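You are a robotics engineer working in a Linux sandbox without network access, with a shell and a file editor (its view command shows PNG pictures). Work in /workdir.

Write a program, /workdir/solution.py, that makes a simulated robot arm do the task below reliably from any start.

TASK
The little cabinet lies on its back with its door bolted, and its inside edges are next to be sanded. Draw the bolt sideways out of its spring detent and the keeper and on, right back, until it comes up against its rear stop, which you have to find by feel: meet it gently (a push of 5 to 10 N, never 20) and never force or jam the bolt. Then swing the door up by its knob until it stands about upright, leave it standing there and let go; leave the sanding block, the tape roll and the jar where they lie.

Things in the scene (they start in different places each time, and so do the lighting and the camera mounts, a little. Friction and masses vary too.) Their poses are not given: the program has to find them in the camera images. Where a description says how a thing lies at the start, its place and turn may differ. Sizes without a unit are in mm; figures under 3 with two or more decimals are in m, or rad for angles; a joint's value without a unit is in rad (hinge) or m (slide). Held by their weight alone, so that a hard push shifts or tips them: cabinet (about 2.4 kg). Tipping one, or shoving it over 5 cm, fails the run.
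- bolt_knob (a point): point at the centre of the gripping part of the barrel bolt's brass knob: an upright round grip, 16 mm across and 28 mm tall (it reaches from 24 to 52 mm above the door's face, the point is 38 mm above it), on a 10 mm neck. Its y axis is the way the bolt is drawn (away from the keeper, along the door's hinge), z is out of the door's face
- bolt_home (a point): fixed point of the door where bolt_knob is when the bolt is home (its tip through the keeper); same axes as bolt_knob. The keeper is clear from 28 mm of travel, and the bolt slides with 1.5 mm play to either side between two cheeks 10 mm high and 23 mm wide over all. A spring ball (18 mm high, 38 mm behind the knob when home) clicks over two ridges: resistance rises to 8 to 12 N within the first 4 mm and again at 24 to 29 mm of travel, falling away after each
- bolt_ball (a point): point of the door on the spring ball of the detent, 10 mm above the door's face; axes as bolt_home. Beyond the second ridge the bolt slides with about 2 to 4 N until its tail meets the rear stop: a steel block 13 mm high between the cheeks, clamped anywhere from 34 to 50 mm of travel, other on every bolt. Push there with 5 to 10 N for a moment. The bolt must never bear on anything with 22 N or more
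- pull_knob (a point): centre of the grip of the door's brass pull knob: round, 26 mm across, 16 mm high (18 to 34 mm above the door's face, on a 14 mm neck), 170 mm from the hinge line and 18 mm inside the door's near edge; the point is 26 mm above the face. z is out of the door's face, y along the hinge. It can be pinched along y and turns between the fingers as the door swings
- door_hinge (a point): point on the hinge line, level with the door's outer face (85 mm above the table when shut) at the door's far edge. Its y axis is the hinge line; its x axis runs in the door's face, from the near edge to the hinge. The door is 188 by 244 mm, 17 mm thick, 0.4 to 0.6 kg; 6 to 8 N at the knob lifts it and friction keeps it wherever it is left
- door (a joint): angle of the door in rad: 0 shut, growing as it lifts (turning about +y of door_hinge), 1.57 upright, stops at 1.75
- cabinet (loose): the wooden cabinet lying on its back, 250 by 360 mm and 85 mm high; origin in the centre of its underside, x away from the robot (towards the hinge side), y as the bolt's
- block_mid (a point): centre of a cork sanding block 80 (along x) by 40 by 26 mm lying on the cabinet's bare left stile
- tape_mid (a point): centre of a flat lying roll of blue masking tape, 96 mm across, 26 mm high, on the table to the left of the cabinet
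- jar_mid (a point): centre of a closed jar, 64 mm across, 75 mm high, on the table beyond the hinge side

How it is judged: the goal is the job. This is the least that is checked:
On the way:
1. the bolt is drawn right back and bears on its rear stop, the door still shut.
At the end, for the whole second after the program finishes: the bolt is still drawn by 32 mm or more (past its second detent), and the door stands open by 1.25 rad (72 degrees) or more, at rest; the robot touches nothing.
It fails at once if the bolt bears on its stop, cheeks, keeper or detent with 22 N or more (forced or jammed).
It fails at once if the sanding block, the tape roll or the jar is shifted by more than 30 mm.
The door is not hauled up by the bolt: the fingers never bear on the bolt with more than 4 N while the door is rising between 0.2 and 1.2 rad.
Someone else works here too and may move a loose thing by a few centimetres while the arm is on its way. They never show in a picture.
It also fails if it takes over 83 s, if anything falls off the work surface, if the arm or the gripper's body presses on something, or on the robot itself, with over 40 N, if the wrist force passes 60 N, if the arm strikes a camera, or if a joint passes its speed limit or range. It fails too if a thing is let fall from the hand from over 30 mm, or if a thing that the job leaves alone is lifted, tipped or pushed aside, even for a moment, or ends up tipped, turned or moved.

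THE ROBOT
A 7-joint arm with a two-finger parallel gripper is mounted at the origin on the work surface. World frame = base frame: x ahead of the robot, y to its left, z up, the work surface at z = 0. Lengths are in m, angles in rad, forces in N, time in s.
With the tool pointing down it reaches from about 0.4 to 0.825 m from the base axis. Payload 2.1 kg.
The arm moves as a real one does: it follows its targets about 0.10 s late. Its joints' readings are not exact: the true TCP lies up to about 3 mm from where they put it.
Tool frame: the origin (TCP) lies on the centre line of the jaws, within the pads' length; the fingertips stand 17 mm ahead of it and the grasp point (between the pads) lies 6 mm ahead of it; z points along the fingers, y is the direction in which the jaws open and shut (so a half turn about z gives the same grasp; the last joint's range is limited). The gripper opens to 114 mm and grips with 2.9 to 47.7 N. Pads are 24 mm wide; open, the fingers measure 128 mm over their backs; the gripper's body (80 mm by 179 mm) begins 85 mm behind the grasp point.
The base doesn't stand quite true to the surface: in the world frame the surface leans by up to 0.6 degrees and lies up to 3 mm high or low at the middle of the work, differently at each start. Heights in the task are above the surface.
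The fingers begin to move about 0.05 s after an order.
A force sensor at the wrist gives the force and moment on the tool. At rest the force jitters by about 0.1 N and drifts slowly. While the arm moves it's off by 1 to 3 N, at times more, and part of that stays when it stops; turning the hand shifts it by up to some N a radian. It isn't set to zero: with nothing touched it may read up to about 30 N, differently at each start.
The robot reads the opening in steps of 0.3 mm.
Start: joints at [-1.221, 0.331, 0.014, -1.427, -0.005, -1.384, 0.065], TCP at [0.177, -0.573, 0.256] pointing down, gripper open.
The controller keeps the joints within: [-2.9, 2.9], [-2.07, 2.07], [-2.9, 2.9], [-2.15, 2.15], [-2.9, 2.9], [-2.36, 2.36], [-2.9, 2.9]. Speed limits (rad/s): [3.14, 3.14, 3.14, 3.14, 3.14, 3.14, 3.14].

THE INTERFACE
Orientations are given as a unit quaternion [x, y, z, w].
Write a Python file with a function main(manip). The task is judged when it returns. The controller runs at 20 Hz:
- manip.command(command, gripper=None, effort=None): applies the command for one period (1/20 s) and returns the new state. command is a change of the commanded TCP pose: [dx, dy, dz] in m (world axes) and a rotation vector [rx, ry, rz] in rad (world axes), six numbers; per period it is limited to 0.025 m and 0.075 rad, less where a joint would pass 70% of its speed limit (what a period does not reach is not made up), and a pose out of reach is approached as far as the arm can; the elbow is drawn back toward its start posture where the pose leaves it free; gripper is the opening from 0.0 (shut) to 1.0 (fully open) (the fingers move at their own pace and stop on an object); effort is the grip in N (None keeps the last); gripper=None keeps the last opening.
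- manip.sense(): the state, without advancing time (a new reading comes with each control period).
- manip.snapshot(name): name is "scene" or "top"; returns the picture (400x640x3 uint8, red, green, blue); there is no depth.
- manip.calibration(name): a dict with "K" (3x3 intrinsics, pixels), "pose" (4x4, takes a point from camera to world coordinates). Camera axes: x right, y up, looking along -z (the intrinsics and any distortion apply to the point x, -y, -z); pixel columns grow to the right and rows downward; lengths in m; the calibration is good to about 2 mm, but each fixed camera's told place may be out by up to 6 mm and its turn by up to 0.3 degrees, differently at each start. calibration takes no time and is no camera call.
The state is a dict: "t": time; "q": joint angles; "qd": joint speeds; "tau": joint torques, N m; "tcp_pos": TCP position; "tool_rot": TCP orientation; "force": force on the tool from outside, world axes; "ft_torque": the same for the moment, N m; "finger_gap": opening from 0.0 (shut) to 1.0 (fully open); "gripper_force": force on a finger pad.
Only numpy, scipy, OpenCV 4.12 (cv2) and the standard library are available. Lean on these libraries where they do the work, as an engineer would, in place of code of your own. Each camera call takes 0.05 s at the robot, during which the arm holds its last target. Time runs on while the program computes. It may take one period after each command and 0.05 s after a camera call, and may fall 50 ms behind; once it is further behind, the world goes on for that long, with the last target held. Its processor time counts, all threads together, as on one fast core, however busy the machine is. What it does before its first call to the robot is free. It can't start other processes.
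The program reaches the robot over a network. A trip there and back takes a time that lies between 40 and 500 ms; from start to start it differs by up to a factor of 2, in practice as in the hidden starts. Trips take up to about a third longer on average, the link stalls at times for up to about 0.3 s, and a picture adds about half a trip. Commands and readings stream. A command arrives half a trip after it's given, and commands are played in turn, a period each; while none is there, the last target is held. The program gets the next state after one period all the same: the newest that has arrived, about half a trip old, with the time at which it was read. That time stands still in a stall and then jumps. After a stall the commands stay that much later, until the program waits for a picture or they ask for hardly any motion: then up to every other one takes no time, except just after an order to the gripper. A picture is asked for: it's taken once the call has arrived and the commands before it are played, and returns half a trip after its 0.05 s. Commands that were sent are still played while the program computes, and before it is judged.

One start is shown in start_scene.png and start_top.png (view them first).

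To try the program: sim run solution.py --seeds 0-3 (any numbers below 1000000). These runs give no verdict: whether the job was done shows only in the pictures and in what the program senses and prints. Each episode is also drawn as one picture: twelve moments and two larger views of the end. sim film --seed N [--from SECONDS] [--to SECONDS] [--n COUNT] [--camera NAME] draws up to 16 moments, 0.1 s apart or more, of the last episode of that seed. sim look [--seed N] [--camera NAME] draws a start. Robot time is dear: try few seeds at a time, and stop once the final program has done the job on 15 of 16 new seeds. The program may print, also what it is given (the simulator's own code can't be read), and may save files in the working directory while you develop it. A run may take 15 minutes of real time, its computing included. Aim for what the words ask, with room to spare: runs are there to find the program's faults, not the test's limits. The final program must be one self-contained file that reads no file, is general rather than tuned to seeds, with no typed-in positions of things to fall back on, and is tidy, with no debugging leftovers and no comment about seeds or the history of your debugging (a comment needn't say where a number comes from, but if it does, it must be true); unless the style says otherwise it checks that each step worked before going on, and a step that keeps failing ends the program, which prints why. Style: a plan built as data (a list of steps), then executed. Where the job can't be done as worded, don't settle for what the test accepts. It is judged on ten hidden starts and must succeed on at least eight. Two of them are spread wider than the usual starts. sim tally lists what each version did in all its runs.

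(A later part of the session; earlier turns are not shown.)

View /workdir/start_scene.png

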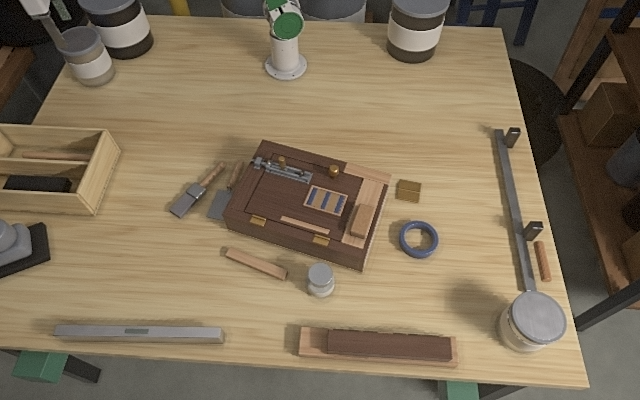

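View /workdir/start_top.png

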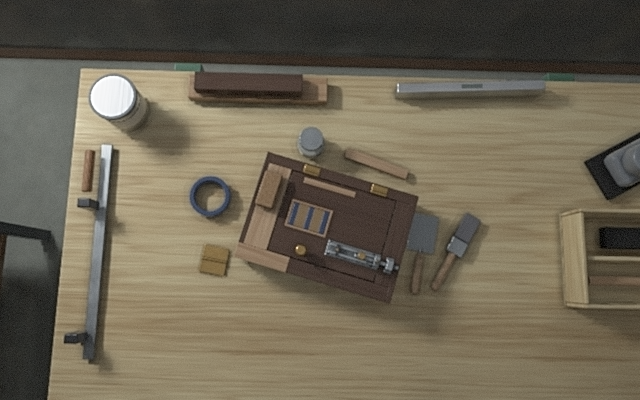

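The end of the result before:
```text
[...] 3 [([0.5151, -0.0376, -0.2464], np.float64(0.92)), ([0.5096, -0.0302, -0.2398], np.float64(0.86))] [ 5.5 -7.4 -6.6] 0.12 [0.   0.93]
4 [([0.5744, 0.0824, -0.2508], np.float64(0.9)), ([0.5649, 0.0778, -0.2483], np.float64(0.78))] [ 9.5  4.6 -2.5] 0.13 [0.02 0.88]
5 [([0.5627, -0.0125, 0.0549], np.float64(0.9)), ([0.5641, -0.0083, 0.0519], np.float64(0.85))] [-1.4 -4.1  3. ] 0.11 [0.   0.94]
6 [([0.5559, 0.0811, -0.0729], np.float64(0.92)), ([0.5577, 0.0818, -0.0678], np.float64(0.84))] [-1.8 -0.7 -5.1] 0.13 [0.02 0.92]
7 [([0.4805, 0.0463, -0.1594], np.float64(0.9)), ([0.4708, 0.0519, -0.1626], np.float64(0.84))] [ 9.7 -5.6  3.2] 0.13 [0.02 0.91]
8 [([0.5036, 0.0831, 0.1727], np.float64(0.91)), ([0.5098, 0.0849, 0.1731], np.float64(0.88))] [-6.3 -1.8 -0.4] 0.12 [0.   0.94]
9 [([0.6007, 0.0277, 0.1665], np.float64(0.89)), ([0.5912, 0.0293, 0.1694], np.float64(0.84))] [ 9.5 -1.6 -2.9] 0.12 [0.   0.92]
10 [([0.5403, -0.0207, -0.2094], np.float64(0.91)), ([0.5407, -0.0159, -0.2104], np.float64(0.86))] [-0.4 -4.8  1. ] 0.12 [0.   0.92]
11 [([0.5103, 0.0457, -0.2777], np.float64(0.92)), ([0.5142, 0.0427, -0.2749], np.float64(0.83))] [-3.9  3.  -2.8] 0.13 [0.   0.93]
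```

```bash
cd /workdir; cat > logwrap.py <<'E'

_main = main
def main(manip):
    import pickle, os, time
    class L:
        rows=[]; pics=[]; marks=[]
        def command(s,c,gripper=None,effort=None):
            st=manip.command(c,gripper=gripper,effort=effort); s.rows.append((np.array(c),gripper,effort,st)); return st
        def sense(s): return manip.sense()
        def snapshot(s,n):
            im=manip.snapshot(n); s.pics.append((n,len(s.rows),im,manip.calibration(n))); return im
        def calibration(s,n): return manip.calibration(n)
    l=L()
    import builtins
    globals()['print']=lambda *a:(l.marks.append((len(l.rows),' '.join(map(str,a)))),builtins.print(f"[{manip.sense()['t']:.1f}]",*a))
    try: _main(l)
    finally:
        name=f"data/log_{int(abs(l.rows[0][3]['force'][0])*1e5)%100000:05d}.pkl"
        pickle.dump((l.rows,l.pics,l.marks),open(name,'wb')); builtins.print(name)
E
cat > ex1.py <<'E'
DOWN=Rotation.from_rotvec(np.pi*X)
class Arm:
    def __init__(s,m):
        s.m=m; s.st=m.sense(); s.pos=np.array(s.st['tcp_pos']); s.rot=Rotation.from_quat(s.st['tool_rot']); s.zero=0
    def step(s,d=np.zeros(3),r=np.zeros(3),g=None,e=None):
        s.st=s.m.command([*d,*r],gripper=g,effort=e); s.pos=s.pos+d; s.rot=Rotation.from_rotvec(r)*s.rot
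    def wait(s,t,g=None,e=None):
        for _ in range(round(t*20)): s.step(g=g,e=e)
    def tare(s):
        f=[]
        for _ in range(6): s.step(); f.append(s.st['force'])
        s.zero=np.mean(f,0)
    @property
    def f(s): return s.st['force']-s.zero
    def move(s,p,R=None,v=0.2,g=None):
        R=R or s.rot
        d=p-s.pos; r=(R*s.rot.inv()).as_rotvec()
        n=int(max(np.linalg.norm(d)/v,np.linalg.norm(r)/0.8,0.3)*20)+1
        for w in np.diff((1-np.cos(np.linspace(0,np.pi,n+1)))/2): s.step(d*w,r*w,g)
        s.wait(0.5)
        print('moved err',((s.st['tcp_pos']-s.pos)*1000).round(1),((Rotation.from_quat(s.st['tool_rot'])*s.rot.inv()).as_rotvec()).round(3),s.st['q'].round(2))
def main(manip):
    eyes=Eyes(manip); a=Arm(manip)
    def look():
        r=[eyes.locate(eyes.view(c)) for c in CAMERAS]; print(r); return Frame.flat(*np.mean([p for p,_ in r],0))
    F=look()
    along=F.rot*DOWN; across=F.rot*Rotation.from_rotvec(-np.pi/2*Z)*DOWN
    a.move(F.point(BARE_PATCH+Z*0.18),along,g=0.0); look()
    a.move(F.point(BARE_PATCH+Z*0.035),along,v=.1); look(); a.tare()
    while a.f[2]<6 and a.pos[2]>0.085: a.step(-Z*0.0002)
    a.wait(.6); print('touch',a.st['tcp_pos'],a.pos,a.f)
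    a.move(a.pos+Z*0.07,v=.1,g=0.5)
    a.move(F.point(BOLT_HOME+Z*0.05),across,v=.1); look()
    a.move(F.point(BOLT_HOME+Z*0.009),v=.05)
    def pinch(ax):
        a.tare()
        for g in np.arange(0.045,0.008,-0.001): a.step(g=g/.114,e=3)
        a.wait(.6); gap=a.st['finger_gap']*.114; print('pinch',gap,a.f,a.st['gripper_force'])
        a.move(a.pos+ax*np.sign(a.f@ax)*(gap-0.016)/2,v=.01)
        print('pinched',a.st['finger_gap']*.114,a.f,a.st['gripper_force'])
    pinch(F.axis(X)); a.wait(.5,g=0.045/.114)
    a.move(a.pos,along); pinch(F.axis(Y))
    a.wait(.5,e=15); p0=a.pos.copy(); print('draw',a.f)
    while True:
        a.step(F.axis(Y)*0.0002); tr=(a.pos-p0)@F.axis(Y); f=-a.f@F.axis(Y)
        if f>16 or tr>0.056 or (tr>0.034 and f>7) or abs(a.f@F.axis(X))>10: break
    a.wait(1); print('stop',tr,a.f); a.move(a.pos-F.axis(Y)*.001); a.wait(.5,g=.4)
    a.move(a.pos+Z*.06); look()
E
cat vis.py ex1.py logwrap.py > dev.py; sim run dev.py --seeds 3
```

```text
seed 3: ran (49.9 s, 0.72 s of it while the program computed)
  peaks (forces smoothed over 0.04 s; joint_speed as a share of its limit): {'wrist_N': 8.88, 'joint_speed': 0.38}
  printed:
    [0.4] [(array([ 0.56271952, -0.01244417,  0.05483234]), np.float64(0.9008509017186468)), (array([ 0.56406771, -0.00834427,  0.05169434]), np.float64(0.8485250763703122))]
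    [4.1] moved err [-4.5 -6.7  4.6] [-0.006 -0.008 -0.009] [-0.3   0.26  0.28 -1.49 -0.08 -1.4  -0.06]
    [4.6] [(array([ 0.56268332, -0.01236111,  0.05489617]), np.float64(0.7310345152466429)), (array([ 0.56408752, -0.00836404,  0.05173055]), np.float64(0.8512628925927527))]
    [6.6] moved err [-5.  -2.5  3.6] [-0.004 -0.007 -0.002] [-0.17  0.38  0.12 -1.67 -0.06 -1.09 -0.08]
    [7.1] [(array([ 0.56274926, -0.01242793,  0.05508082]), np.float64(0.6395324722081595)), (array([ 0.56383412, -0.00830639,  0.0489354 ]), np.float64(0.8244586640833743))]
    [14.9] touch [ 0.58346362 -0.08186512  0.09942872] [ 0.58709193 -0.07923019  0.0924    ] [-0.40346003  0.75318164  8.89920994]
    [16.1] moved err [-3.5 -0.6  4.5] [-0.004 -0.009  0.001] [-0.07  0.36 -0.01 -1.6  -0.   -1.18 -0.13]
    [18.6] moved err [-3.4 -2.7  4.9] [-0.009  0.004 -0.003] [ 0.05  0.27 -0.2  -1.7   0.05 -1.18  1.36]
    [19.1] [(array([ 0.56279438, -0.01231903,  0.05538293]), np.float64(0.7413926488654727)), (array([ 0.5640837, -0.0083563,  0.051676 ]), np.float64(0.8207945482878872))]
    [20.5] moved err [-3.7 -2.6  3.6] [-0.009  0.007 -0.002] [-0.    0.3  -0.14 -1.76  0.04 -1.09  1.37]
    [23.2] pinch 0.01579372908226176 [ 5.51889023 -0.41356364 -3.23472999] 2.9745437018573284
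    [24.1] moved err [-2.6 -2.6  4.7] [-0.009  0.002 -0.002] [-0.06  0.29 -0.07 -1.77  0.01 -1.09  1.39]
    [24.1] pinched 0.016080887792848338 [ 5.80904826 -0.31283515 -3.61523911] 2.972546573728323
    [27.1] moved err [-4.7 -2.8  5.1] [-0.005 -0.009 -0.001] [-0.19  0.25  0.08 -1.81 -0.03 -1.07 -0.15]
    [29.8] pinch 0.01579372908226176 [0.66046768 5.44984074 0.6591494 ] 3.001047014258802
    [30.7] moved err [-3.7 -0.3  4.6] [-0.002 -0.008 -0.001] [-0.11  0.27 -0.01 -1.79  0.   -1.07 -0.17]
    [30.7] pinched 0.01579372908226176 [0.67914246 5.53543483 0.78917947] 3.0010121734812856
    [31.2] draw [0.62715659 5.50765009 0.79129358]
    [45.8] stop 0.05460000000000058 [ 1.89758309 -6.9648591  -1.73193931]
    [46.7] moved err [-3.6 -5.5  4.7] [-0.009 -0.01  -0.004] [ 0.03  0.26 -0.05 -1.81  0.01 -1.07 -0.08]
    [48.0] moved err [-4.2 -1.7  3.9] [-0.004 -0.008 -0.001] [ 0.03  0.2  -0.05 -1.73  0.01 -1.2  -0.08]
    [48.6] [(array([ 0.56118635, -0.01016998,  0.04761334]), np.float64(0.6160129816214308)), (array([ 0.56262579, -0.00618549,  0.04433304]), np.float64(0.8482679622671688))]
    data/log_69979.pkl
seed 3 drawn, picture: /workdir/pics/film_13_3.png
1 run
```

```bash
cd /workdir; cat > pl.py <<'E'
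import pickle,sys,numpy as np
import matplotlib; matplotlib.use('Agg'); import matplotlib.pyplot as plt
rows,pics,marks=pickle.load(open(sys.argv[1],'rb'))
t=np.array([r[3]['t'] for r in rows]); P=np.array([r[3]['tcp_pos'] for r in rows]); C=np.cumsum([r[0][:3] for r in rows],0)+P[0]
F=np.array([r[3]['force'] for r in rows]); F=F-F[0]
a,b=(float(sys.argv[2]),float(sys.argv[3])) if len(sys.argv)>2 else (0,99)
m=(t>=a)&(t<=b)
fig,ax=plt.subplots(5,1,figsize=(18,14),sharex=True)
ax[0].plot(t[m],(P[m]-P[m][0])*1e3); ax[0].plot(t[m],(C[m]-C[m][0])*1e3,':'); ax[1].plot(t[m],((P-C)*1e3)[m]); ax[1].set_ylim(-12,12); ax[2].plot(t[m],F[m]-F[m][0])
ax[3].plot(t[m],np.array([[r[3]['finger_gap']*114,r[3]['gripper_force']] for r in rows])[m])
T=np.array([r[3]['ft_torque'] for r in rows]); ax[4].plot(t[m],T[m]-T[m][0])
for x in ax: x.grid()
plt.tight_layout(); plt.savefig('pics/p.png',dpi=90)
print(np.unique(np.diff(t).round(2),return_counts=True))
E
python3 pl.py data/log_69979.pkl 6 48
```

View /workdir/pics/film_13_3.png

```text
Traceback (most recent call last):
  File "/workdir/pl.py", line 2, in <module>
    import matplotlib; matplotlib.use('Agg'); import matplotlib.pyplot as plt
    ^^^^^^^^^^^^^^^^^
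ModuleNotFoundError: No module named 'matplotlib'
```

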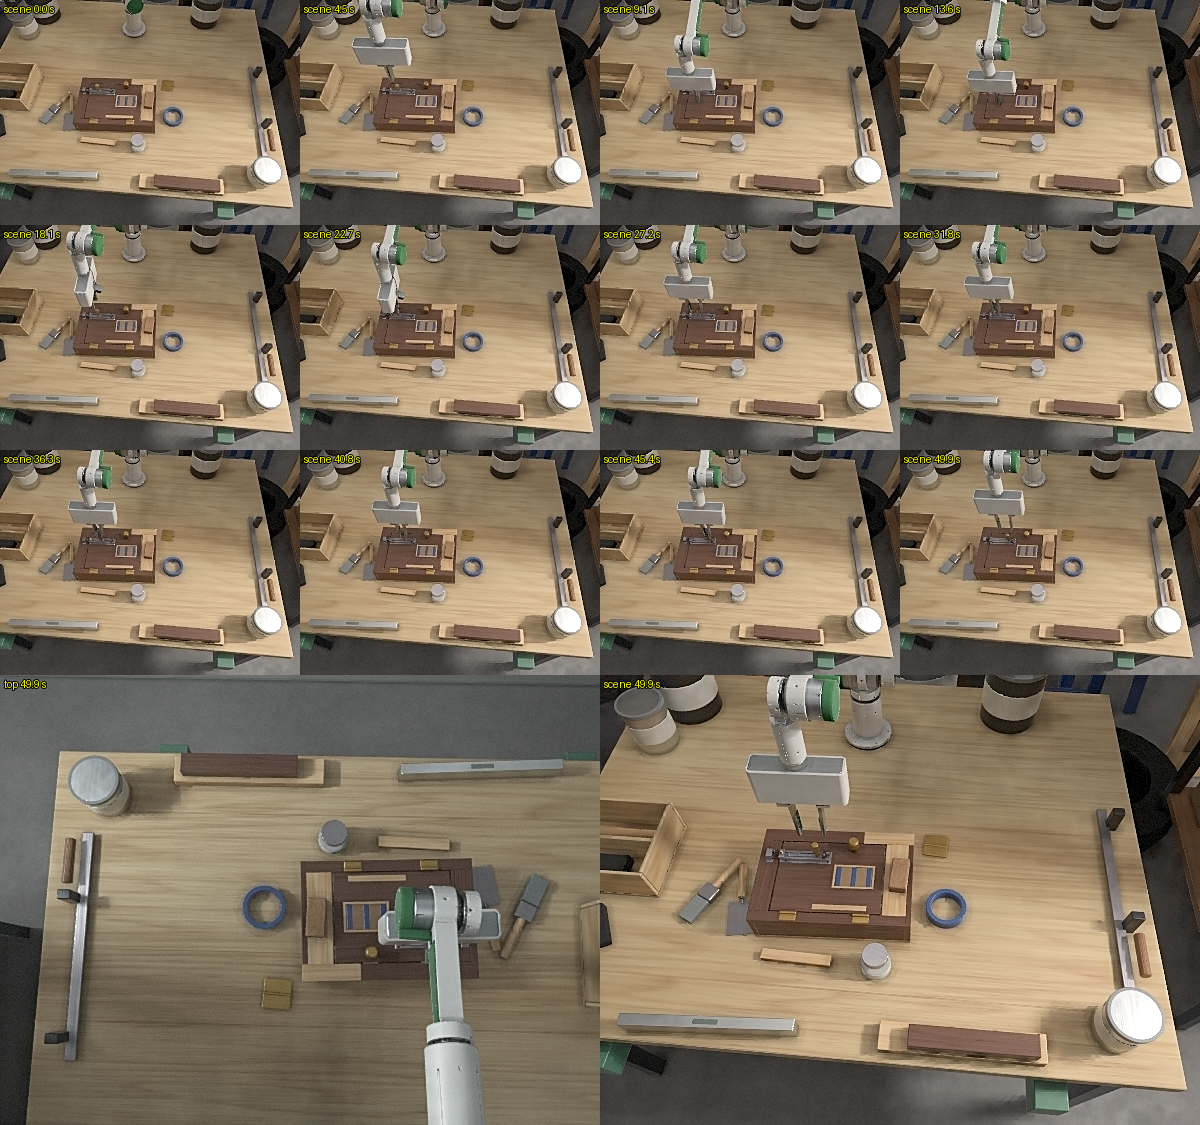

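```bash
cd /workdir; cat > pl.py <<'E'
import pickle,sys,numpy as np,cv2
rows,pics,marks=pickle.load(open(sys.argv[1],'rb'))
t=np.array([r[3]['t'] for r in rows]); P=np.array([r[3]['tcp_pos'] for r in rows]); C=np.cumsum([r[0][:3] for r in rows],0)+P[0]
F=np.array([r[3]['force'] for r in rows])
a,b=(float(sys.argv[2]),float(sys.argv[3])) if len(sys.argv)>2 else (0,t[-1])
m=(t>=a)&(t<=b); T=np.array([r[3]['ft_torque'] for r in rows])
def panel(Y,name,lim=None,W=1700,H=250):
    im=np.full((H,W,3),255,np.uint8); lo,hi=lim or (Y.min(),Y.max()+1e-6)
    fx=lambda v:(60+(v-a)/(b-a)*(W-70)); fy=lambda v:H-15-(v-lo)/(hi-lo)*(H-30)
    st=min([s*10.**e for e in range(-3,3) for s in(1,2,5) if (hi-lo)/(s*10.**e)<10])
    for v in np.arange(np.ceil(lo/st)*st,hi,st):
        cv2.line(im,(60,int(fy(v))),(W,int(fy(v))),(215,)*3); cv2.putText(im,f'{round(v,3):g}',(2,int(fy(v))+4),0,.45,0)
    for v in np.arange(np.ceil(a),b,1 if b-a<45 else 2):
        cv2.line(im,(int(fx(v)),0),(int(fx(v)),H),(215,)*3); cv2.putText(im,f'{v:g}',(int(fx(v)),H-2),0,.4,0)
    for i,c in zip(range(Y.shape[1]),[(0,0,220),(0,150,0),(220,0,0)]):
        cv2.polylines(im,[np.c_[fx(t[m]),fy(Y[:,i])].astype(np.int32)],False,c,1,cv2.LINE_AA)
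    cv2.putText(im,name,(70,14),0,.55,0); return im
cv2.imwrite(sys.argv[4] if len(sys.argv)>4 else 'pics/p.png',np.vstack([panel((P[m]-P[m][0])*1e3,'pos'),panel(((P-C)*1e3)[m],'pos-cmd',(-12,12)),panel(F[m]-F[m][0],'force',H=400),
 panel(np.array([[r[3]['finger_gap']*114,r[3]['gripper_force']] for r in rows])[m],'gap,grip'),panel(T[m]-T[m][0],'torque')]))
print(np.unique(np.diff(t).round(2),return_counts=True))
E
python3 pl.py data/log_69979.pkl 6 48
```

View /workdir/pics/p.png

```text
(array([0.  , 0.01, 0.02, 0.03, 0.04, 0.05, 0.06, 0.07, 0.08, 0.09, 0.11,
       0.22, 0.24, 0.54, 0.57]), array([  6,   2,  15,  80, 202, 318, 201,  78,  11,   2,   1,   1,   1,
         2,   1]))
```

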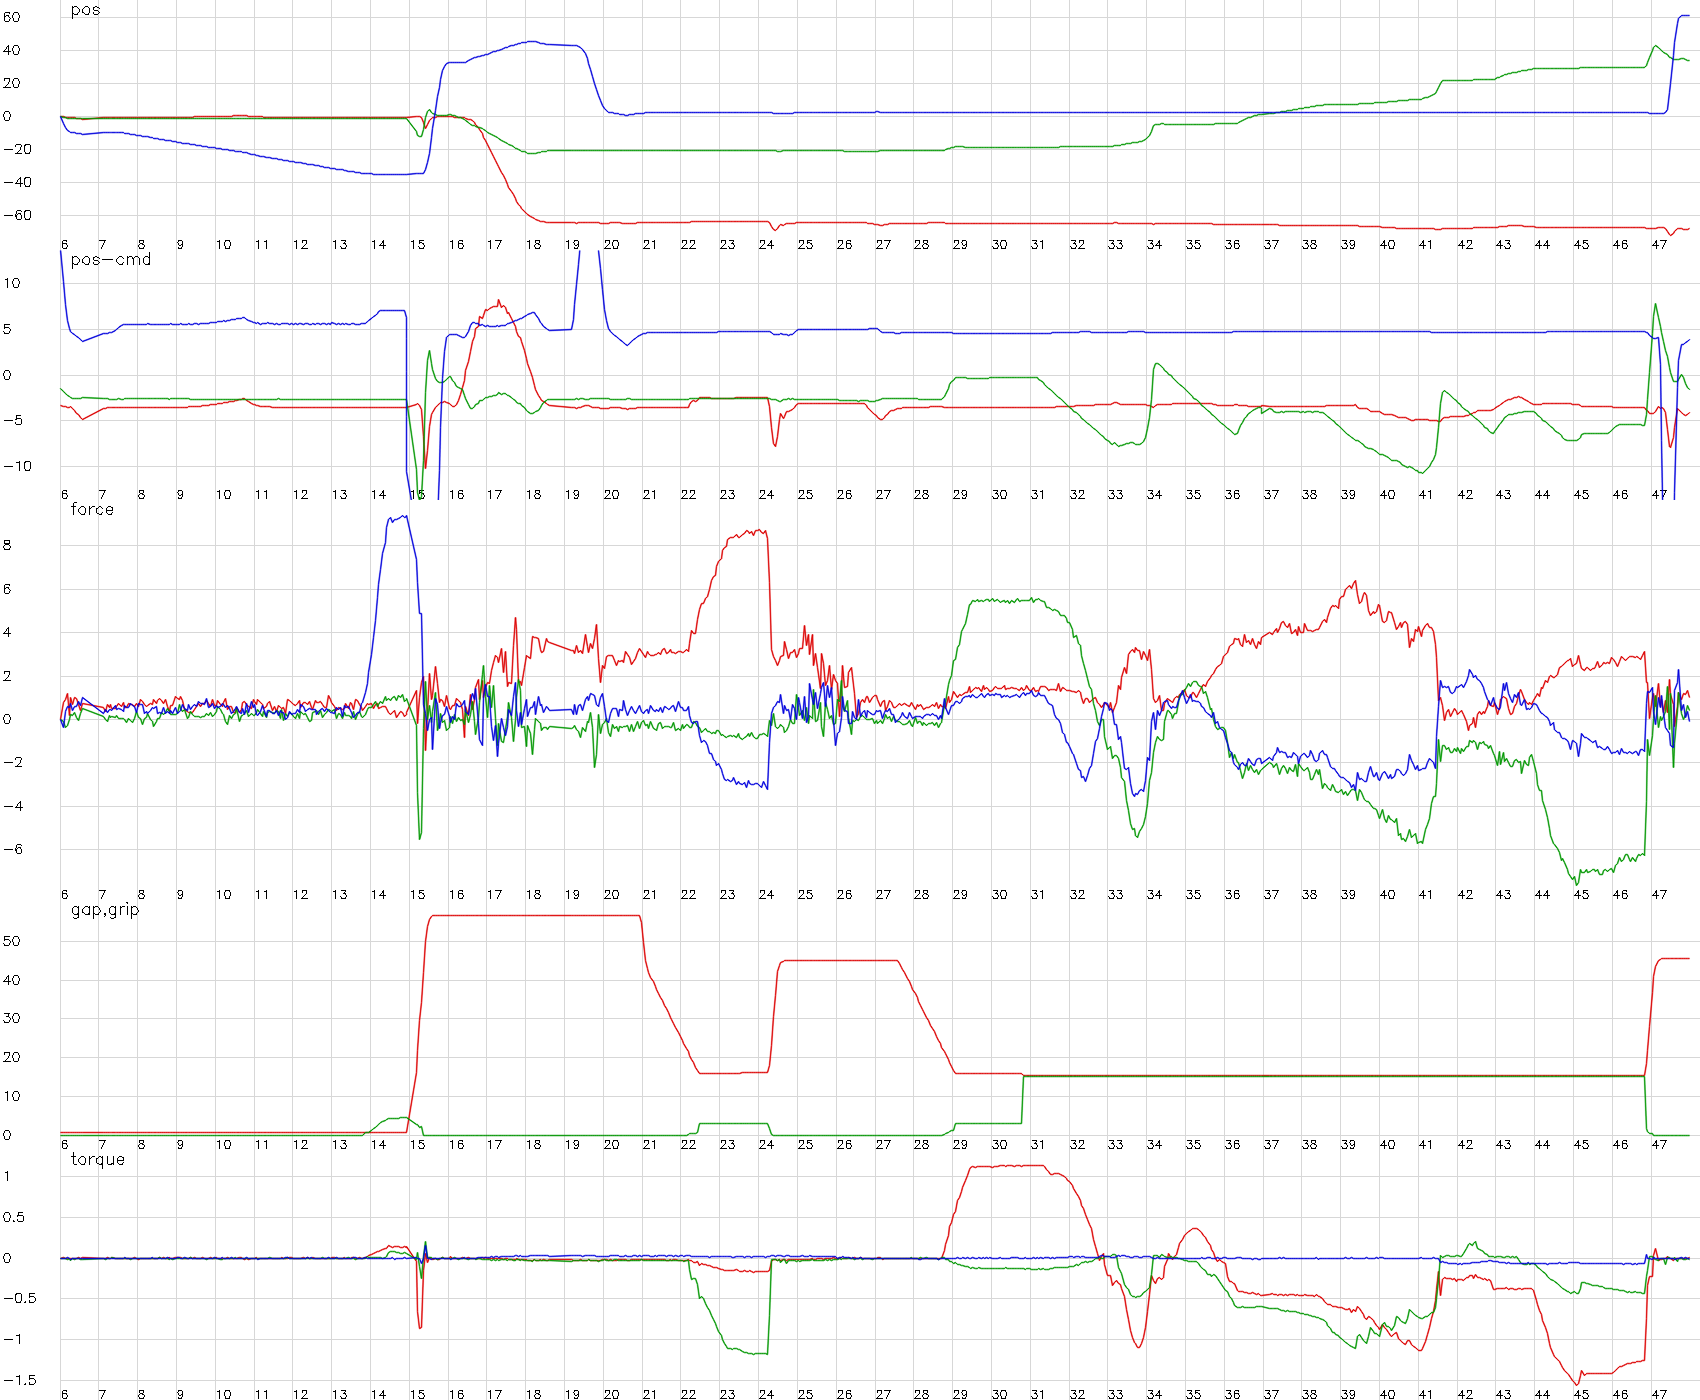

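```bash
cd /workdir; cat > pr.py <<'E'
import pickle,sys,numpy as np
np.set_printoptions(suppress=True,linewidth=200,precision=2,floatmode='fixed',sign=' ')
rows,pics,marks=pickle.load(open(sys.argv[1],'rb'))
t=np.array([r[3]['t'] for r in rows]); P=np.array([r[3]['tcp_pos'] for r in rows]); C=np.cumsum([r[0][:3] for r in rows],0)+P[0]
F=np.array([r[3]['force'] for r in rows]);T=np.array([r[3]['ft_torque'] for r in rows])
for s in sys.argv[2:]:
    a,b,k=map(float,s.split(',')); I=np.where((t>=a)&(t<=b))[0]; i0=I[0]; print()
    for i in I[::int(k)]: print(f'{t[i]:.2f}',(P[i]-P[i0])*1e3,(C[i]-C[i0]-P[i]+P[i0])*1e3,F[i]-F[i0],np.array([T[i,0]-T[i0,0],T[i,1]-T[i0,1]])/.205,round(rows[i][3]['finger_gap']*114,1))
E
python3 pr.py data/log_69979.pkl 13.2,14.9,2 21.9,23.4,2 28.3,47.5,3
```

```text

13.22 [ 0.00  0.00  0.00] [ 0.00  0.00  0.00] [ 0.00  0.00  0.00] [ 0.00  0.00] 0.6
13.32 [-0.00  0.00 -0.40] [ 0.00 -0.00 -0.00] [-0.00  0.10  0.09] [ 0.07  0.01] 0.6
13.43 [-0.00 -0.00 -0.80] [ 0.00  0.00 -0.00] [-0.03 -0.06  0.07] [ 0.01  0.05] 0.6
13.52 [-0.00 -0.00 -1.17] [ 0.00  0.00 -0.03] [ 0.21 -0.18 -0.21] [ 0.04  0.02] 0.6
13.62 [-0.00  0.00 -1.60] [ 0.00 -0.00 -0.00] [ 0.40 -0.23 -0.36] [ 0.02 -0.03] 0.6
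13.72 [-0.00 -0.00 -2.00] [ 0.00  0.00 -0.00] [ 0.18  0.12 -0.22] [ 0.04 -0.00] 0.6
13.80 [-0.00 -0.00 -2.30] [ 0.00  0.00 -0.10] [-0.11 -0.16  0.23] [ 0.01  0.00] 0.6
13.92 [-0.00 -0.00 -2.56] [ 0.00  0.00 -0.24] [ 0.20  0.21  1.11] [ 0.13  0.12] 0.6
14.02 [-0.01 -0.00 -2.59] [ 0.01  0.00 -0.61] [ 0.20  0.29  2.46] [ 0.22  0.10] 0.6
14.12 [-0.01  0.00 -2.63] [ 0.01 -0.00 -0.97] [ 0.15  0.58  4.01] [ 0.35  0.09] 0.6
14.21 [-0.01  0.00 -2.66] [ 0.01 -0.00 -1.34] [ 0.01  0.44  5.68] [ 0.42  0.06] 0.6
14.32 [-0.02 -0.00 -2.69] [ 0.02  0.00 -1.51] [ 0.10  0.51  7.11] [ 0.56  0.04] 0.6
14.42 [-0.02 -0.00 -2.71] [ 0.02  0.00 -1.49] [-0.03  0.65  8.30] [ 0.59  0.15] 0.6
14.52 [-0.01 -0.00 -2.72] [ 0.01  0.00 -1.48] [-0.27  0.62  8.76] [ 0.70  0.42] 0.6
14.62 [-0.01  0.00 -2.72] [ 0.01 -0.00 -1.48] [-0.13  0.82  8.70] [ 0.70  0.43] 0.6
14.72 [-0.02  0.00 -2.72] [ 0.02 -0.00 -1.48] [-0.30  0.89  8.74] [ 0.73  0.36] 0.6
14.82 [-0.02  0.00 -2.72] [ 0.02 -0.00 -1.48] [-0.20  0.92  8.84] [ 0.69  0.35] 0.6

21.93 [ 0.00  0.00  0.00] [ 0.00  0.00  0.00] [ 0.00  0.00  0.00] [ 0.00  0.00] 26.4
22.03 [-0.01  0.00 -0.00] [ 0.01 -0.00  0.00] [-0.04  0.17 -0.30] [-0.00 -0.00] 24.4
22.13 [-0.01  0.00  0.00] [ 0.01 -0.00 -0.00] [ 0.10  0.18 -0.43] [-0.00 -0.03] 22.4
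22.23 [ 0.31  0.02  0.03] [-0.31 -0.02 -0.03] [ 0.37  0.03 -0.64] [-0.02 -0.53] 20.7
22.33 [ 0.70  0.05  0.04] [-0.70 -0.05 -0.04] [ 0.84  0.34 -1.04] [-0.15 -1.07] 18.7
22.43 [ 0.75  0.04  0.01] [-0.75 -0.04 -0.01] [ 1.49  0.09 -0.93] [-0.08 -1.45] 16.7
22.53 [ 1.03  0.06  0.02] [-1.03 -0.06 -0.02] [ 2.23 -0.17 -1.92] [-0.23 -2.17] 15.8
22.63 [ 1.03  0.06  0.03] [-1.03 -0.06 -0.03] [ 2.44 -0.02 -1.87] [-0.26 -2.55] 15.8
22.73 [ 1.02  0.06  0.04] [-1.02 -0.06 -0.04] [ 2.89 -0.15 -2.39] [-0.32 -2.99] 15.8
22.83 [ 1.00  0.06  0.05] [-1.00 -0.06 -0.05] [ 3.47 -0.17 -2.71] [-0.42 -3.55] 15.8
22.91 [ 0.99  0.07  0.05] [-0.99 -0.07 -0.05] [ 3.92 -0.12 -2.97] [-0.46 -3.93] 15.8
23.03 [ 0.98  0.07  0.06] [-0.98 -0.07 -0.06] [ 4.32 -0.35 -3.16] [-0.57 -4.48] 15.8
23.13 [ 0.96  0.07  0.07] [-0.96 -0.07 -0.07] [ 4.81 -0.35 -3.59] [-0.60 -4.94] 15.8
23.21 [ 0.95  0.07  0.08] [-0.95 -0.07 -0.08] [ 5.20 -0.39 -3.59] [-0.61 -5.27] 15.8
23.33 [ 0.95  0.07  0.08] [-0.97 -0.07 -0.08] [ 5.26 -0.36 -3.65] [-0.62 -5.31] 15.8

28.33 [ 0.00  0.00  0.00] [ 0.00  0.00  0.00] [ 0.00  0.00  0.00] [ 0.00  0.00] 30.4
28.48 [ 0.01  0.00  0.00] [-0.01 -0.00 -0.00] [ 0.12  0.14  0.05] [ 0.01 -0.09] 27.6
28.63 [ 0.01  0.00  0.00] [-0.01 -0.00 -0.00] [-0.04 -0.08 -0.24] [ 0.02 -0.10] 24.4
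28.78 [ 0.00  0.26 -0.02] [-0.00 -0.26  0.02] [ 0.05  0.95  0.72] [ 0.51 -0.01] 21.5
28.93 [-0.05  1.59 -0.04] [ 0.05 -1.59  0.04] [ 0.24  2.06  0.16] [ 1.89 -0.23] 18.7
29.08 [-0.08  2.38 -0.05] [ 0.08 -2.38  0.05] [ 0.60  3.02  0.61] [ 2.80 -0.33] 15.8
29.23 [-0.09  2.34 -0.06] [ 0.09 -2.34  0.06] [ 0.56  4.34  0.60] [ 4.03 -0.47] 15.8
29.38 [-0.09  2.29 -0.07] [ 0.09 -2.29  0.07] [ 0.67  5.09  0.82] [ 4.96 -0.55] 15.8
29.51 [-0.09  2.27 -0.07] [ 0.09 -2.27  0.07] [ 0.76  5.75  0.92] [ 5.49 -0.63] 15.8
29.67 [-0.09  2.27 -0.07] [ 0.09 -2.27  0.07] [ 0.94  5.71  0.84] [ 5.50 -0.61] 15.8
29.83 [-0.09  2.27 -0.07] [ 0.09 -2.27  0.07] [ 0.80  5.75  0.77] [ 5.50 -0.68] 15.8
29.96 [-0.09  2.27 -0.07] [ 0.10 -2.31  0.07] [ 0.75  5.70  0.86] [ 5.48 -0.65] 15.8
30.12 [-0.09  2.27 -0.07] [ 0.10 -2.37  0.07] [ 0.98  5.77  0.98] [ 5.48 -0.67] 15.8
30.27 [-0.10  2.27 -0.07] [ 0.10 -2.37  0.07] [ 0.89  5.73  0.80] [ 5.59 -0.68] 15.8
30.43 [-0.10  2.26 -0.07] [ 0.10 -2.37  0.07] [ 0.86  5.77  0.87] [ 5.55 -0.67] 15.8
30.58 [-0.09  2.26 -0.07] [ 0.10 -2.37  0.07] [ 0.86  5.65  0.87] [ 5.53 -0.68] 15.8
30.73 [-0.10  2.27 -0.07] [ 0.10 -2.37  0.07] [ 0.79  5.71  0.79] [ 5.54 -0.67] 15.8
30.88 [-0.09  2.27 -0.07] [ 0.10 -2.37  0.07] [ 0.88  5.78  0.87] [ 5.54 -0.73] 15.5
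31.03 [-0.09  2.27 -0.07] [ 0.10 -2.38  0.07] [ 0.76  5.88  1.12] [ 5.56 -0.71] 15.5
31.18 [-0.09  2.27 -0.07] [ 0.10 -2.38  0.07] [ 0.77  5.81  0.90] [ 5.56 -0.71] 15.5
31.33 [-0.10  2.27 -0.07] [ 0.07 -1.78  0.07] [ 0.94  5.72  0.86] [ 5.56 -0.68] 15.5
31.48 [-0.09  2.30 -0.06] [ 0.03 -1.20  0.06] [ 0.78  5.42  0.52] [ 5.18 -0.69] 15.5
31.62 [-0.09  2.30 -0.04] [ 0.00 -0.61  0.04] [ 0.81  5.33 -0.00] [ 5.10 -0.62] 15.5
31.77 [-0.09  2.31 -0.02] [-0.03 -0.02  0.02] [ 0.75  5.07 -0.39] [ 5.04 -0.61] 15.5
31.93 [-0.09  2.33  0.00] [-0.06  0.56 -0.00] [ 0.76  4.92 -1.29] [ 4.77 -0.58] 15.5
32.08 [-0.09  2.36  0.03] [-0.10  1.14 -0.03] [ 0.75  4.43 -1.80] [ 4.37 -0.57] 15.5
32.23 [-0.08  2.39  0.05] [-0.14  1.70 -0.05] [ 0.79  3.78 -2.55] [ 3.70 -0.47] 15.5
32.38 [-0.08  2.43  0.08] [-0.17  2.26 -0.08] [ 0.20  2.84 -2.86] [ 2.97 -0.32] 15.5
32.53 [-0.08  2.48  0.06] [-0.20  2.81 -0.06] [ 0.22  1.80 -2.47] [ 2.03 -0.24] 15.5
32.68 [-0.08  2.54  0.03] [-0.23  3.34 -0.03] [ 0.44  0.71 -1.24] [ 0.72 -0.09] 15.5
32.83 [-0.09  2.56 -0.02] [-0.26  3.93  0.02] [-0.03  0.28 -0.07] [ 0.13 -0.04] 15.5
32.98 [-0.08  2.61 -0.05] [-0.30  4.47  0.05] [ 0.07 -1.11  0.53] [-1.01  0.08] 15.5
33.12 [-0.07  2.70 -0.02] [-0.34  4.99  0.02] [-0.26 -1.52  0.20] [-1.59  0.18] 15.5
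33.28 [-0.01  3.16  0.01] [-0.43  5.12 -0.01] [ 1.02 -1.53 -1.15] [-1.46 -0.58] 15.5
33.43 [-0.21  3.96  0.05] [-0.27  4.92 -0.05] [ 1.86 -2.60 -2.49] [-2.29 -1.61] 15.5
33.58 [-0.24  4.72  0.07] [-0.26  4.76 -0.07] [ 2.56 -4.54 -3.19] [-4.30 -2.19] 15.5
33.73 [-0.27  5.17  0.08] [-0.27  4.91 -0.08] [ 2.78 -5.08 -3.63] [-5.08 -2.37] 15.5
33.88 [-0.30  5.82  0.08] [-0.27  4.86 -0.08] [ 2.19 -4.77 -3.44] [-5.09 -2.25] 15.5
34.02 [-0.41  8.07  0.04] [-0.19  3.21 -0.04] [ 2.14 -3.60 -2.00] [-3.15 -1.95] 15.5
34.18 [-0.67 15.08  0.00] [ 0.03 -3.20 -0.00] [ 0.41 -1.23  0.09] [-1.31  0.12] 15.5
34.33 [-0.39 16.22 -0.01] [-0.27 -3.74  0.01] [ 0.53 -0.67 -0.04] [-1.12 -0.00] 15.5
34.47 [-0.39 16.22 -0.02] [-0.30 -3.14  0.02] [ 0.17  0.16  0.62] [-0.45  0.07] 15.5
34.63 [-0.40 16.23 -0.02] [-0.33 -2.55  0.02] [ 0.27  0.52  0.30] [-0.01  0.03] 15.5
34.77 [-0.41 16.23 -0.02] [-0.35 -1.96  0.02] [ 0.49  0.53  0.34] [ 0.24 -0.03] 15.5
34.92 [-0.42 16.21 -0.04] [-0.37 -1.33  0.04] [ 0.68  1.44  1.11] [ 1.16 -0.12] 15.5
35.08 [-0.43 16.19 -0.03] [-0.39 -0.71  0.03] [ 0.45  1.91  0.68] [ 1.59 -0.23] 15.5
35.22 [-0.44 16.18 -0.03] [-0.42 -0.11  0.03] [ 0.68  2.04  0.64] [ 1.78 -0.22] 15.5
35.38 [-0.46 16.19 -0.02] [-0.43  0.48  0.02] [ 0.82  1.78  0.51] [ 1.61 -0.52] 15.5
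35.52 [-0.48 16.21 -0.01] [-0.44  1.06  0.01] [ 0.95  1.57  0.13] [ 1.26 -0.80] 15.5
35.67 [-0.57 16.23  0.00] [-0.38  1.64 -0.00] [ 1.48  0.78 -0.13] [ 0.56 -1.11] 15.5
35.83 [-0.82 16.26  0.01] [-0.16  2.21 -0.01] [ 1.90 -0.19 -0.34] [-0.19 -1.26] 15.5
35.98 [-0.83 16.26  0.02] [-0.18  2.81 -0.02] [ 2.34 -0.08 -0.75] [-0.23 -1.77] 15.5
36.13 [-0.84 16.32  0.04] [-0.20  3.35 -0.04] [ 2.81 -1.46 -1.64] [-1.37 -2.35] 15.5
36.27 [-0.85 16.38  0.07] [-0.23  3.89 -0.07] [ 3.18 -1.35 -2.32] [-1.46 -2.88] 15.5
36.42 [-0.93 17.96  0.08] [-0.18  2.90 -0.08] [ 2.90 -2.10 -2.30] [-1.99 -2.98] 15.5
36.57 [-1.01 19.52  0.08] [-0.13  1.95 -0.08] [ 2.98 -1.78 -2.35] [-2.05 -2.99] 15.5
36.73 [-1.08 20.84  0.08] [-0.10  1.23 -0.08] [ 3.17 -2.02 -2.32] [-2.04 -2.98] 15.5
36.88 [-1.12 21.74  0.07] [-0.09  0.93 -0.07] [ 3.02 -2.26 -2.01] [-2.06 -2.94] 15.5
36.95 [-1.14 22.09  0.07] [-0.10  1.18 -0.07] [ 3.23 -2.02 -2.27] [-2.18 -2.92] 15.5
37.17 [-1.18 22.87  0.07] [-0.09  0.99 -0.07] [ 3.43 -1.73 -1.96] [-2.12 -3.03] 15.5
37.33 [-1.19 23.03  0.06] [-0.11  1.43 -0.06] [ 3.62 -1.78 -1.73] [-2.14 -3.07] 15.5
37.48 [-1.23 23.67  0.07] [-0.11  1.39 -0.07] [ 3.93 -1.97 -1.72] [-2.17 -3.17] 15.5
37.63 [-1.26 24.29  0.07] [-0.11  1.37 -0.07] [ 3.69 -2.22 -1.98] [-2.17 -3.19] 15.5
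37.77 [-1.29 24.85  0.07] [-0.11  1.41 -0.07] [ 3.47 -2.11 -1.73] [-2.15 -3.25] 15.5
37.92 [-1.33 25.48  0.07] [-0.11  1.38 -0.07] [ 3.72 -1.77 -2.24] [-2.17 -3.29] 15.5
38.07 [-1.36 26.04  0.07] [-0.11  1.42 -0.07] [ 3.87 -2.07 -1.78] [-2.16 -3.39] 15.5
38.23 [-1.39 26.67  0.07] [-0.11  1.39 -0.07] [ 3.53 -2.51 -1.67] [-2.22 -3.48] 15.5
38.38 [-1.42 27.30  0.07] [-0.10  1.35 -0.07] [ 3.61 -2.02 -2.14] [-2.17 -3.58] 15.5
38.52 [-1.45 27.74  0.07] [-0.11  1.52 -0.07] [ 3.97 -2.91 -1.66] [-2.41 -3.70] 15.5
38.67 [-1.46 27.94  0.08] [-0.13  1.91 -0.08] [ 4.13 -2.84 -1.97] [-2.74 -4.08] 15.5
38.83 [-1.48 27.95  0.09] [-0.15  2.50 -0.09] [ 4.63 -2.91 -2.51] [-2.84 -4.48] 15.5
38.97 [-1.49 28.02  0.10] [-0.17  3.04 -0.10] [ 4.96 -3.07 -2.88] [-2.94 -4.75] 15.5
39.12 [-1.50 28.02  0.10] [-0.19  3.63 -0.10] [ 5.45 -3.03 -3.00] [-3.02 -5.08] 15.5
39.28 [-1.51 28.09  0.11] [-0.21  4.16 -0.11] [ 5.49 -2.98 -3.35] [-3.19 -5.31] 15.5
39.43 [-1.78 28.31  0.11] [ 0.03  4.54 -0.11] [ 5.20 -3.46 -2.66] [-2.84 -4.75] 15.5
39.58 [-1.92 28.47  0.11] [ 0.13  4.98 -0.11] [ 5.22 -3.30 -3.05] [-3.33 -4.98] 15.5
39.73 [-2.08 28.70  0.11] [ 0.26  5.35 -0.11] [ 4.46 -3.53 -2.65] [-3.46 -4.72] 15.5
39.88 [-2.32 29.01  0.10] [ 0.48  5.64 -0.10] [ 4.32 -3.81 -2.84] [-3.84 -4.54] 15.5
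40.01 [-2.33 29.14  0.11] [ 0.45  6.10 -0.11] [ 4.71 -4.30 -3.03] [-4.24 -4.75] 15.5
40.17 [-2.71 29.54  0.09] [ 0.80  6.30 -0.09] [ 4.00 -4.48 -2.75] [-4.24 -4.12] 15.5
40.32 [-2.73 29.74  0.10] [ 0.78  6.70 -0.10] [ 4.37 -4.36 -2.93] [-4.64 -4.35] 15.5
40.48 [-3.09 30.21  0.08] [ 1.12  6.83 -0.08] [ 3.74 -5.08 -2.55] [-4.78 -3.59] 15.5
40.62 [-3.11 30.37  0.09] [ 1.10  7.28 -0.09] [ 3.90 -5.21 -2.82] [-5.07 -3.91] 15.5
40.77 [-3.44 30.89  0.07] [ 1.40  7.35 -0.07] [ 2.78 -4.79 -1.86] [-4.87 -3.10] 15.5
40.92 [-3.48 31.07  0.08] [ 1.41  7.77 -0.08] [ 3.57 -4.97 -2.55] [-5.28 -3.47] 15.5
41.08 [-3.50 31.38  0.08] [ 1.39  8.06 -0.08] [ 3.26 -5.38 -2.51] [-5.50 -3.65] 15.5
41.23 [-3.54 32.51  0.07] [ 1.41  7.53 -0.07] [ 3.89 -4.58 -2.20] [-4.50 -3.50] 15.5
41.38 [-3.61 34.01  0.05] [ 1.44  6.63 -0.05] [ 3.50 -3.28 -2.21] [-3.15 -3.28] 15.5
41.52 [-3.76 38.18 -0.01] [ 1.56  3.06  0.01] [ 0.31 -0.64  0.36] [-0.74 -1.31] 15.5
41.68 [-3.36 42.74 -0.00] [ 1.13 -0.91  0.00] [-0.60 -0.92  1.31] [-1.14  0.04] 15.5
41.83 [-3.34 42.80  0.01] [ 1.08 -0.37 -0.01] [-0.44 -1.25  1.03] [-1.22  0.07] 15.5
41.98 [-3.34 42.83  0.01] [ 1.04  0.20 -0.01] [-0.21 -1.22  1.29] [-1.38  0.12] 15.5
42.12 [-3.34 42.83  0.01] [ 1.02  0.81 -0.01] [-0.15 -1.08  1.37] [-1.26  0.07] 15.5
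42.28 [-3.30 42.83 -0.02] [ 0.95  1.40  0.02] [-1.06 -0.99  1.82] [-1.10  0.77] 15.5
42.42 [-2.98 42.91 -0.02] [ 0.59  1.92  0.02] [-0.48 -0.71  1.70] [-1.16  0.80] 15.5
42.58 [-2.77 42.96  0.00] [ 0.35  2.47 -0.00] [-0.19 -0.77  1.56] [-1.14  0.45] 15.5
42.72 [-2.79 42.97  0.01] [ 0.34  3.06 -0.01] [-0.28 -0.88  1.06] [-1.16  0.26] 15.5
42.87 [-2.81 42.99  0.03] [ 0.32  3.64 -0.03] [ 0.11 -0.95  0.40] [-1.32  0.04] 15.5
43.03 [-2.51 44.14  0.03] [-0.01  3.09 -0.03] [-0.31 -1.85  0.27] [-1.79  0.03] 15.5
43.18 [-2.09 45.65  0.04] [-0.46  2.18 -0.04] [ 0.50 -1.25  1.45] [-1.77  0.01] 15.5
43.33 [-1.80 46.71  0.04] [-0.78  1.72 -0.04] [-0.03 -1.72  0.95] [-1.82  0.06] 15.5
43.48 [-1.61 47.50  0.04] [-1.01  1.53 -0.04] [ 0.04 -1.64  0.93] [-1.82  0.02] 15.5
43.62 [-1.55 48.17  0.05] [-1.10  1.46 -0.05] [ 0.85 -1.67  0.49] [-1.81 -0.33] 15.5
43.78 [-1.99 48.91  0.05] [-0.69  1.31 -0.05] [ 0.23 -1.81  0.25] [-1.76 -0.43] 15.5
43.91 [-2.31 49.43  0.04] [-0.40  1.39 -0.04] [ 0.14 -1.32  0.31] [-1.78 -0.36] 15.5
44.08 [-2.43 49.67  0.05] [-0.31  1.76 -0.05] [ 0.66 -2.74  0.37] [-2.75 -0.62] 15.5
44.21 [-2.44 49.70  0.06] [-0.34  2.32 -0.06] [ 0.86 -3.46  0.03] [-3.68 -0.85] 15.5
44.38 [-2.46 49.77  0.07] [-0.35  2.86 -0.07] [ 1.43 -4.75 -0.34] [-5.05 -1.28] 15.5
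44.52 [-2.46 49.80  0.07] [-0.37  3.42 -0.07] [ 1.37 -5.51 -0.71] [-5.83 -1.46] 15.5
44.68 [-2.48 49.83  0.08] [-0.39  3.99 -0.08] [ 1.88 -6.24 -1.06] [-6.39 -1.78] 15.5
44.83 [-2.50 49.85  0.09] [-0.40  4.57 -0.09] [ 2.17 -6.66 -1.18] [-6.87 -2.03] 15.5
44.98 [-2.60 49.88  0.10] [-0.30  4.54 -0.10] [ 1.88 -7.11 -1.19] [-7.28 -2.07] 15.5
45.13 [-2.66 49.96  0.10] [-0.24  4.46 -0.10] [ 2.40 -7.26 -1.92] [-7.48 -2.16] 15.5
45.28 [-2.86 50.63  0.09] [-0.04  3.79 -0.09] [ 1.71 -6.78 -1.04] [-6.97 -1.51] 15.5
45.43 [-2.86 50.62  0.09] [-0.04  3.80 -0.09] [ 1.70 -6.75 -1.19] [-6.85 -1.63] 15.5
45.58 [-2.87 50.62  0.10] [-0.04  3.80 -0.10] [ 1.90 -6.75 -1.17] [-6.85 -1.69] 15.5
45.73 [-2.87 50.62  0.10] [-0.03  3.79 -0.10] [ 1.99 -6.88 -1.58] [-6.87 -1.76] 15.5
45.88 [-2.87 50.62  0.11] [-0.03  3.75 -0.11] [ 2.08 -6.75 -1.49] [-6.86 -1.83] 15.5
46.03 [-2.87 50.62  0.11] [ 0.00  3.19 -0.11] [ 2.19 -6.78 -1.77] [-6.78 -1.89] 15.5
46.18 [-2.87 50.61  0.11] [ 0.03  2.81 -0.11] [ 2.13 -6.09 -1.86] [-6.44 -1.96] 15.5
46.33 [-2.89 50.60  0.11] [ 0.04  2.82 -0.11] [ 2.18 -5.93 -1.75] [-6.31 -2.06] 15.5
46.48 [-2.89 50.60  0.11] [ 0.04  2.82 -0.11] [ 2.34 -6.28 -1.73] [-6.23 -2.07] 15.5
46.62 [-2.89 50.59  0.11] [ 0.04  2.83 -0.11] [ 2.33 -6.12 -1.72] [-6.16 -2.10] 15.5
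46.78 [-2.89 50.59  0.11] [ 0.05  2.83 -0.11] [ 2.41 -5.90 -1.61] [-6.07 -2.13] 15.5
46.92 [-3.23 53.33 -0.03] [ 0.38  0.09  0.03] [ 1.14 -0.66  1.06] [-1.59 -0.76] 21.8
47.07 [-3.60 62.38 -0.67] [ 0.75 -8.96  0.67] [ 0.64  0.31  0.13] [ 0.21 -0.04] 41.1
47.23 [-3.01 61.31 -0.56] [ 0.16 -7.89  3.54] [ 0.03  0.42  0.31] [-0.03 -0.07] 45.4
47.38 [-3.43 58.73 -0.12] [ 0.59 -5.31 36.80] [ 0.32  0.64 -0.60] [-0.02 -0.42] 45.7
```

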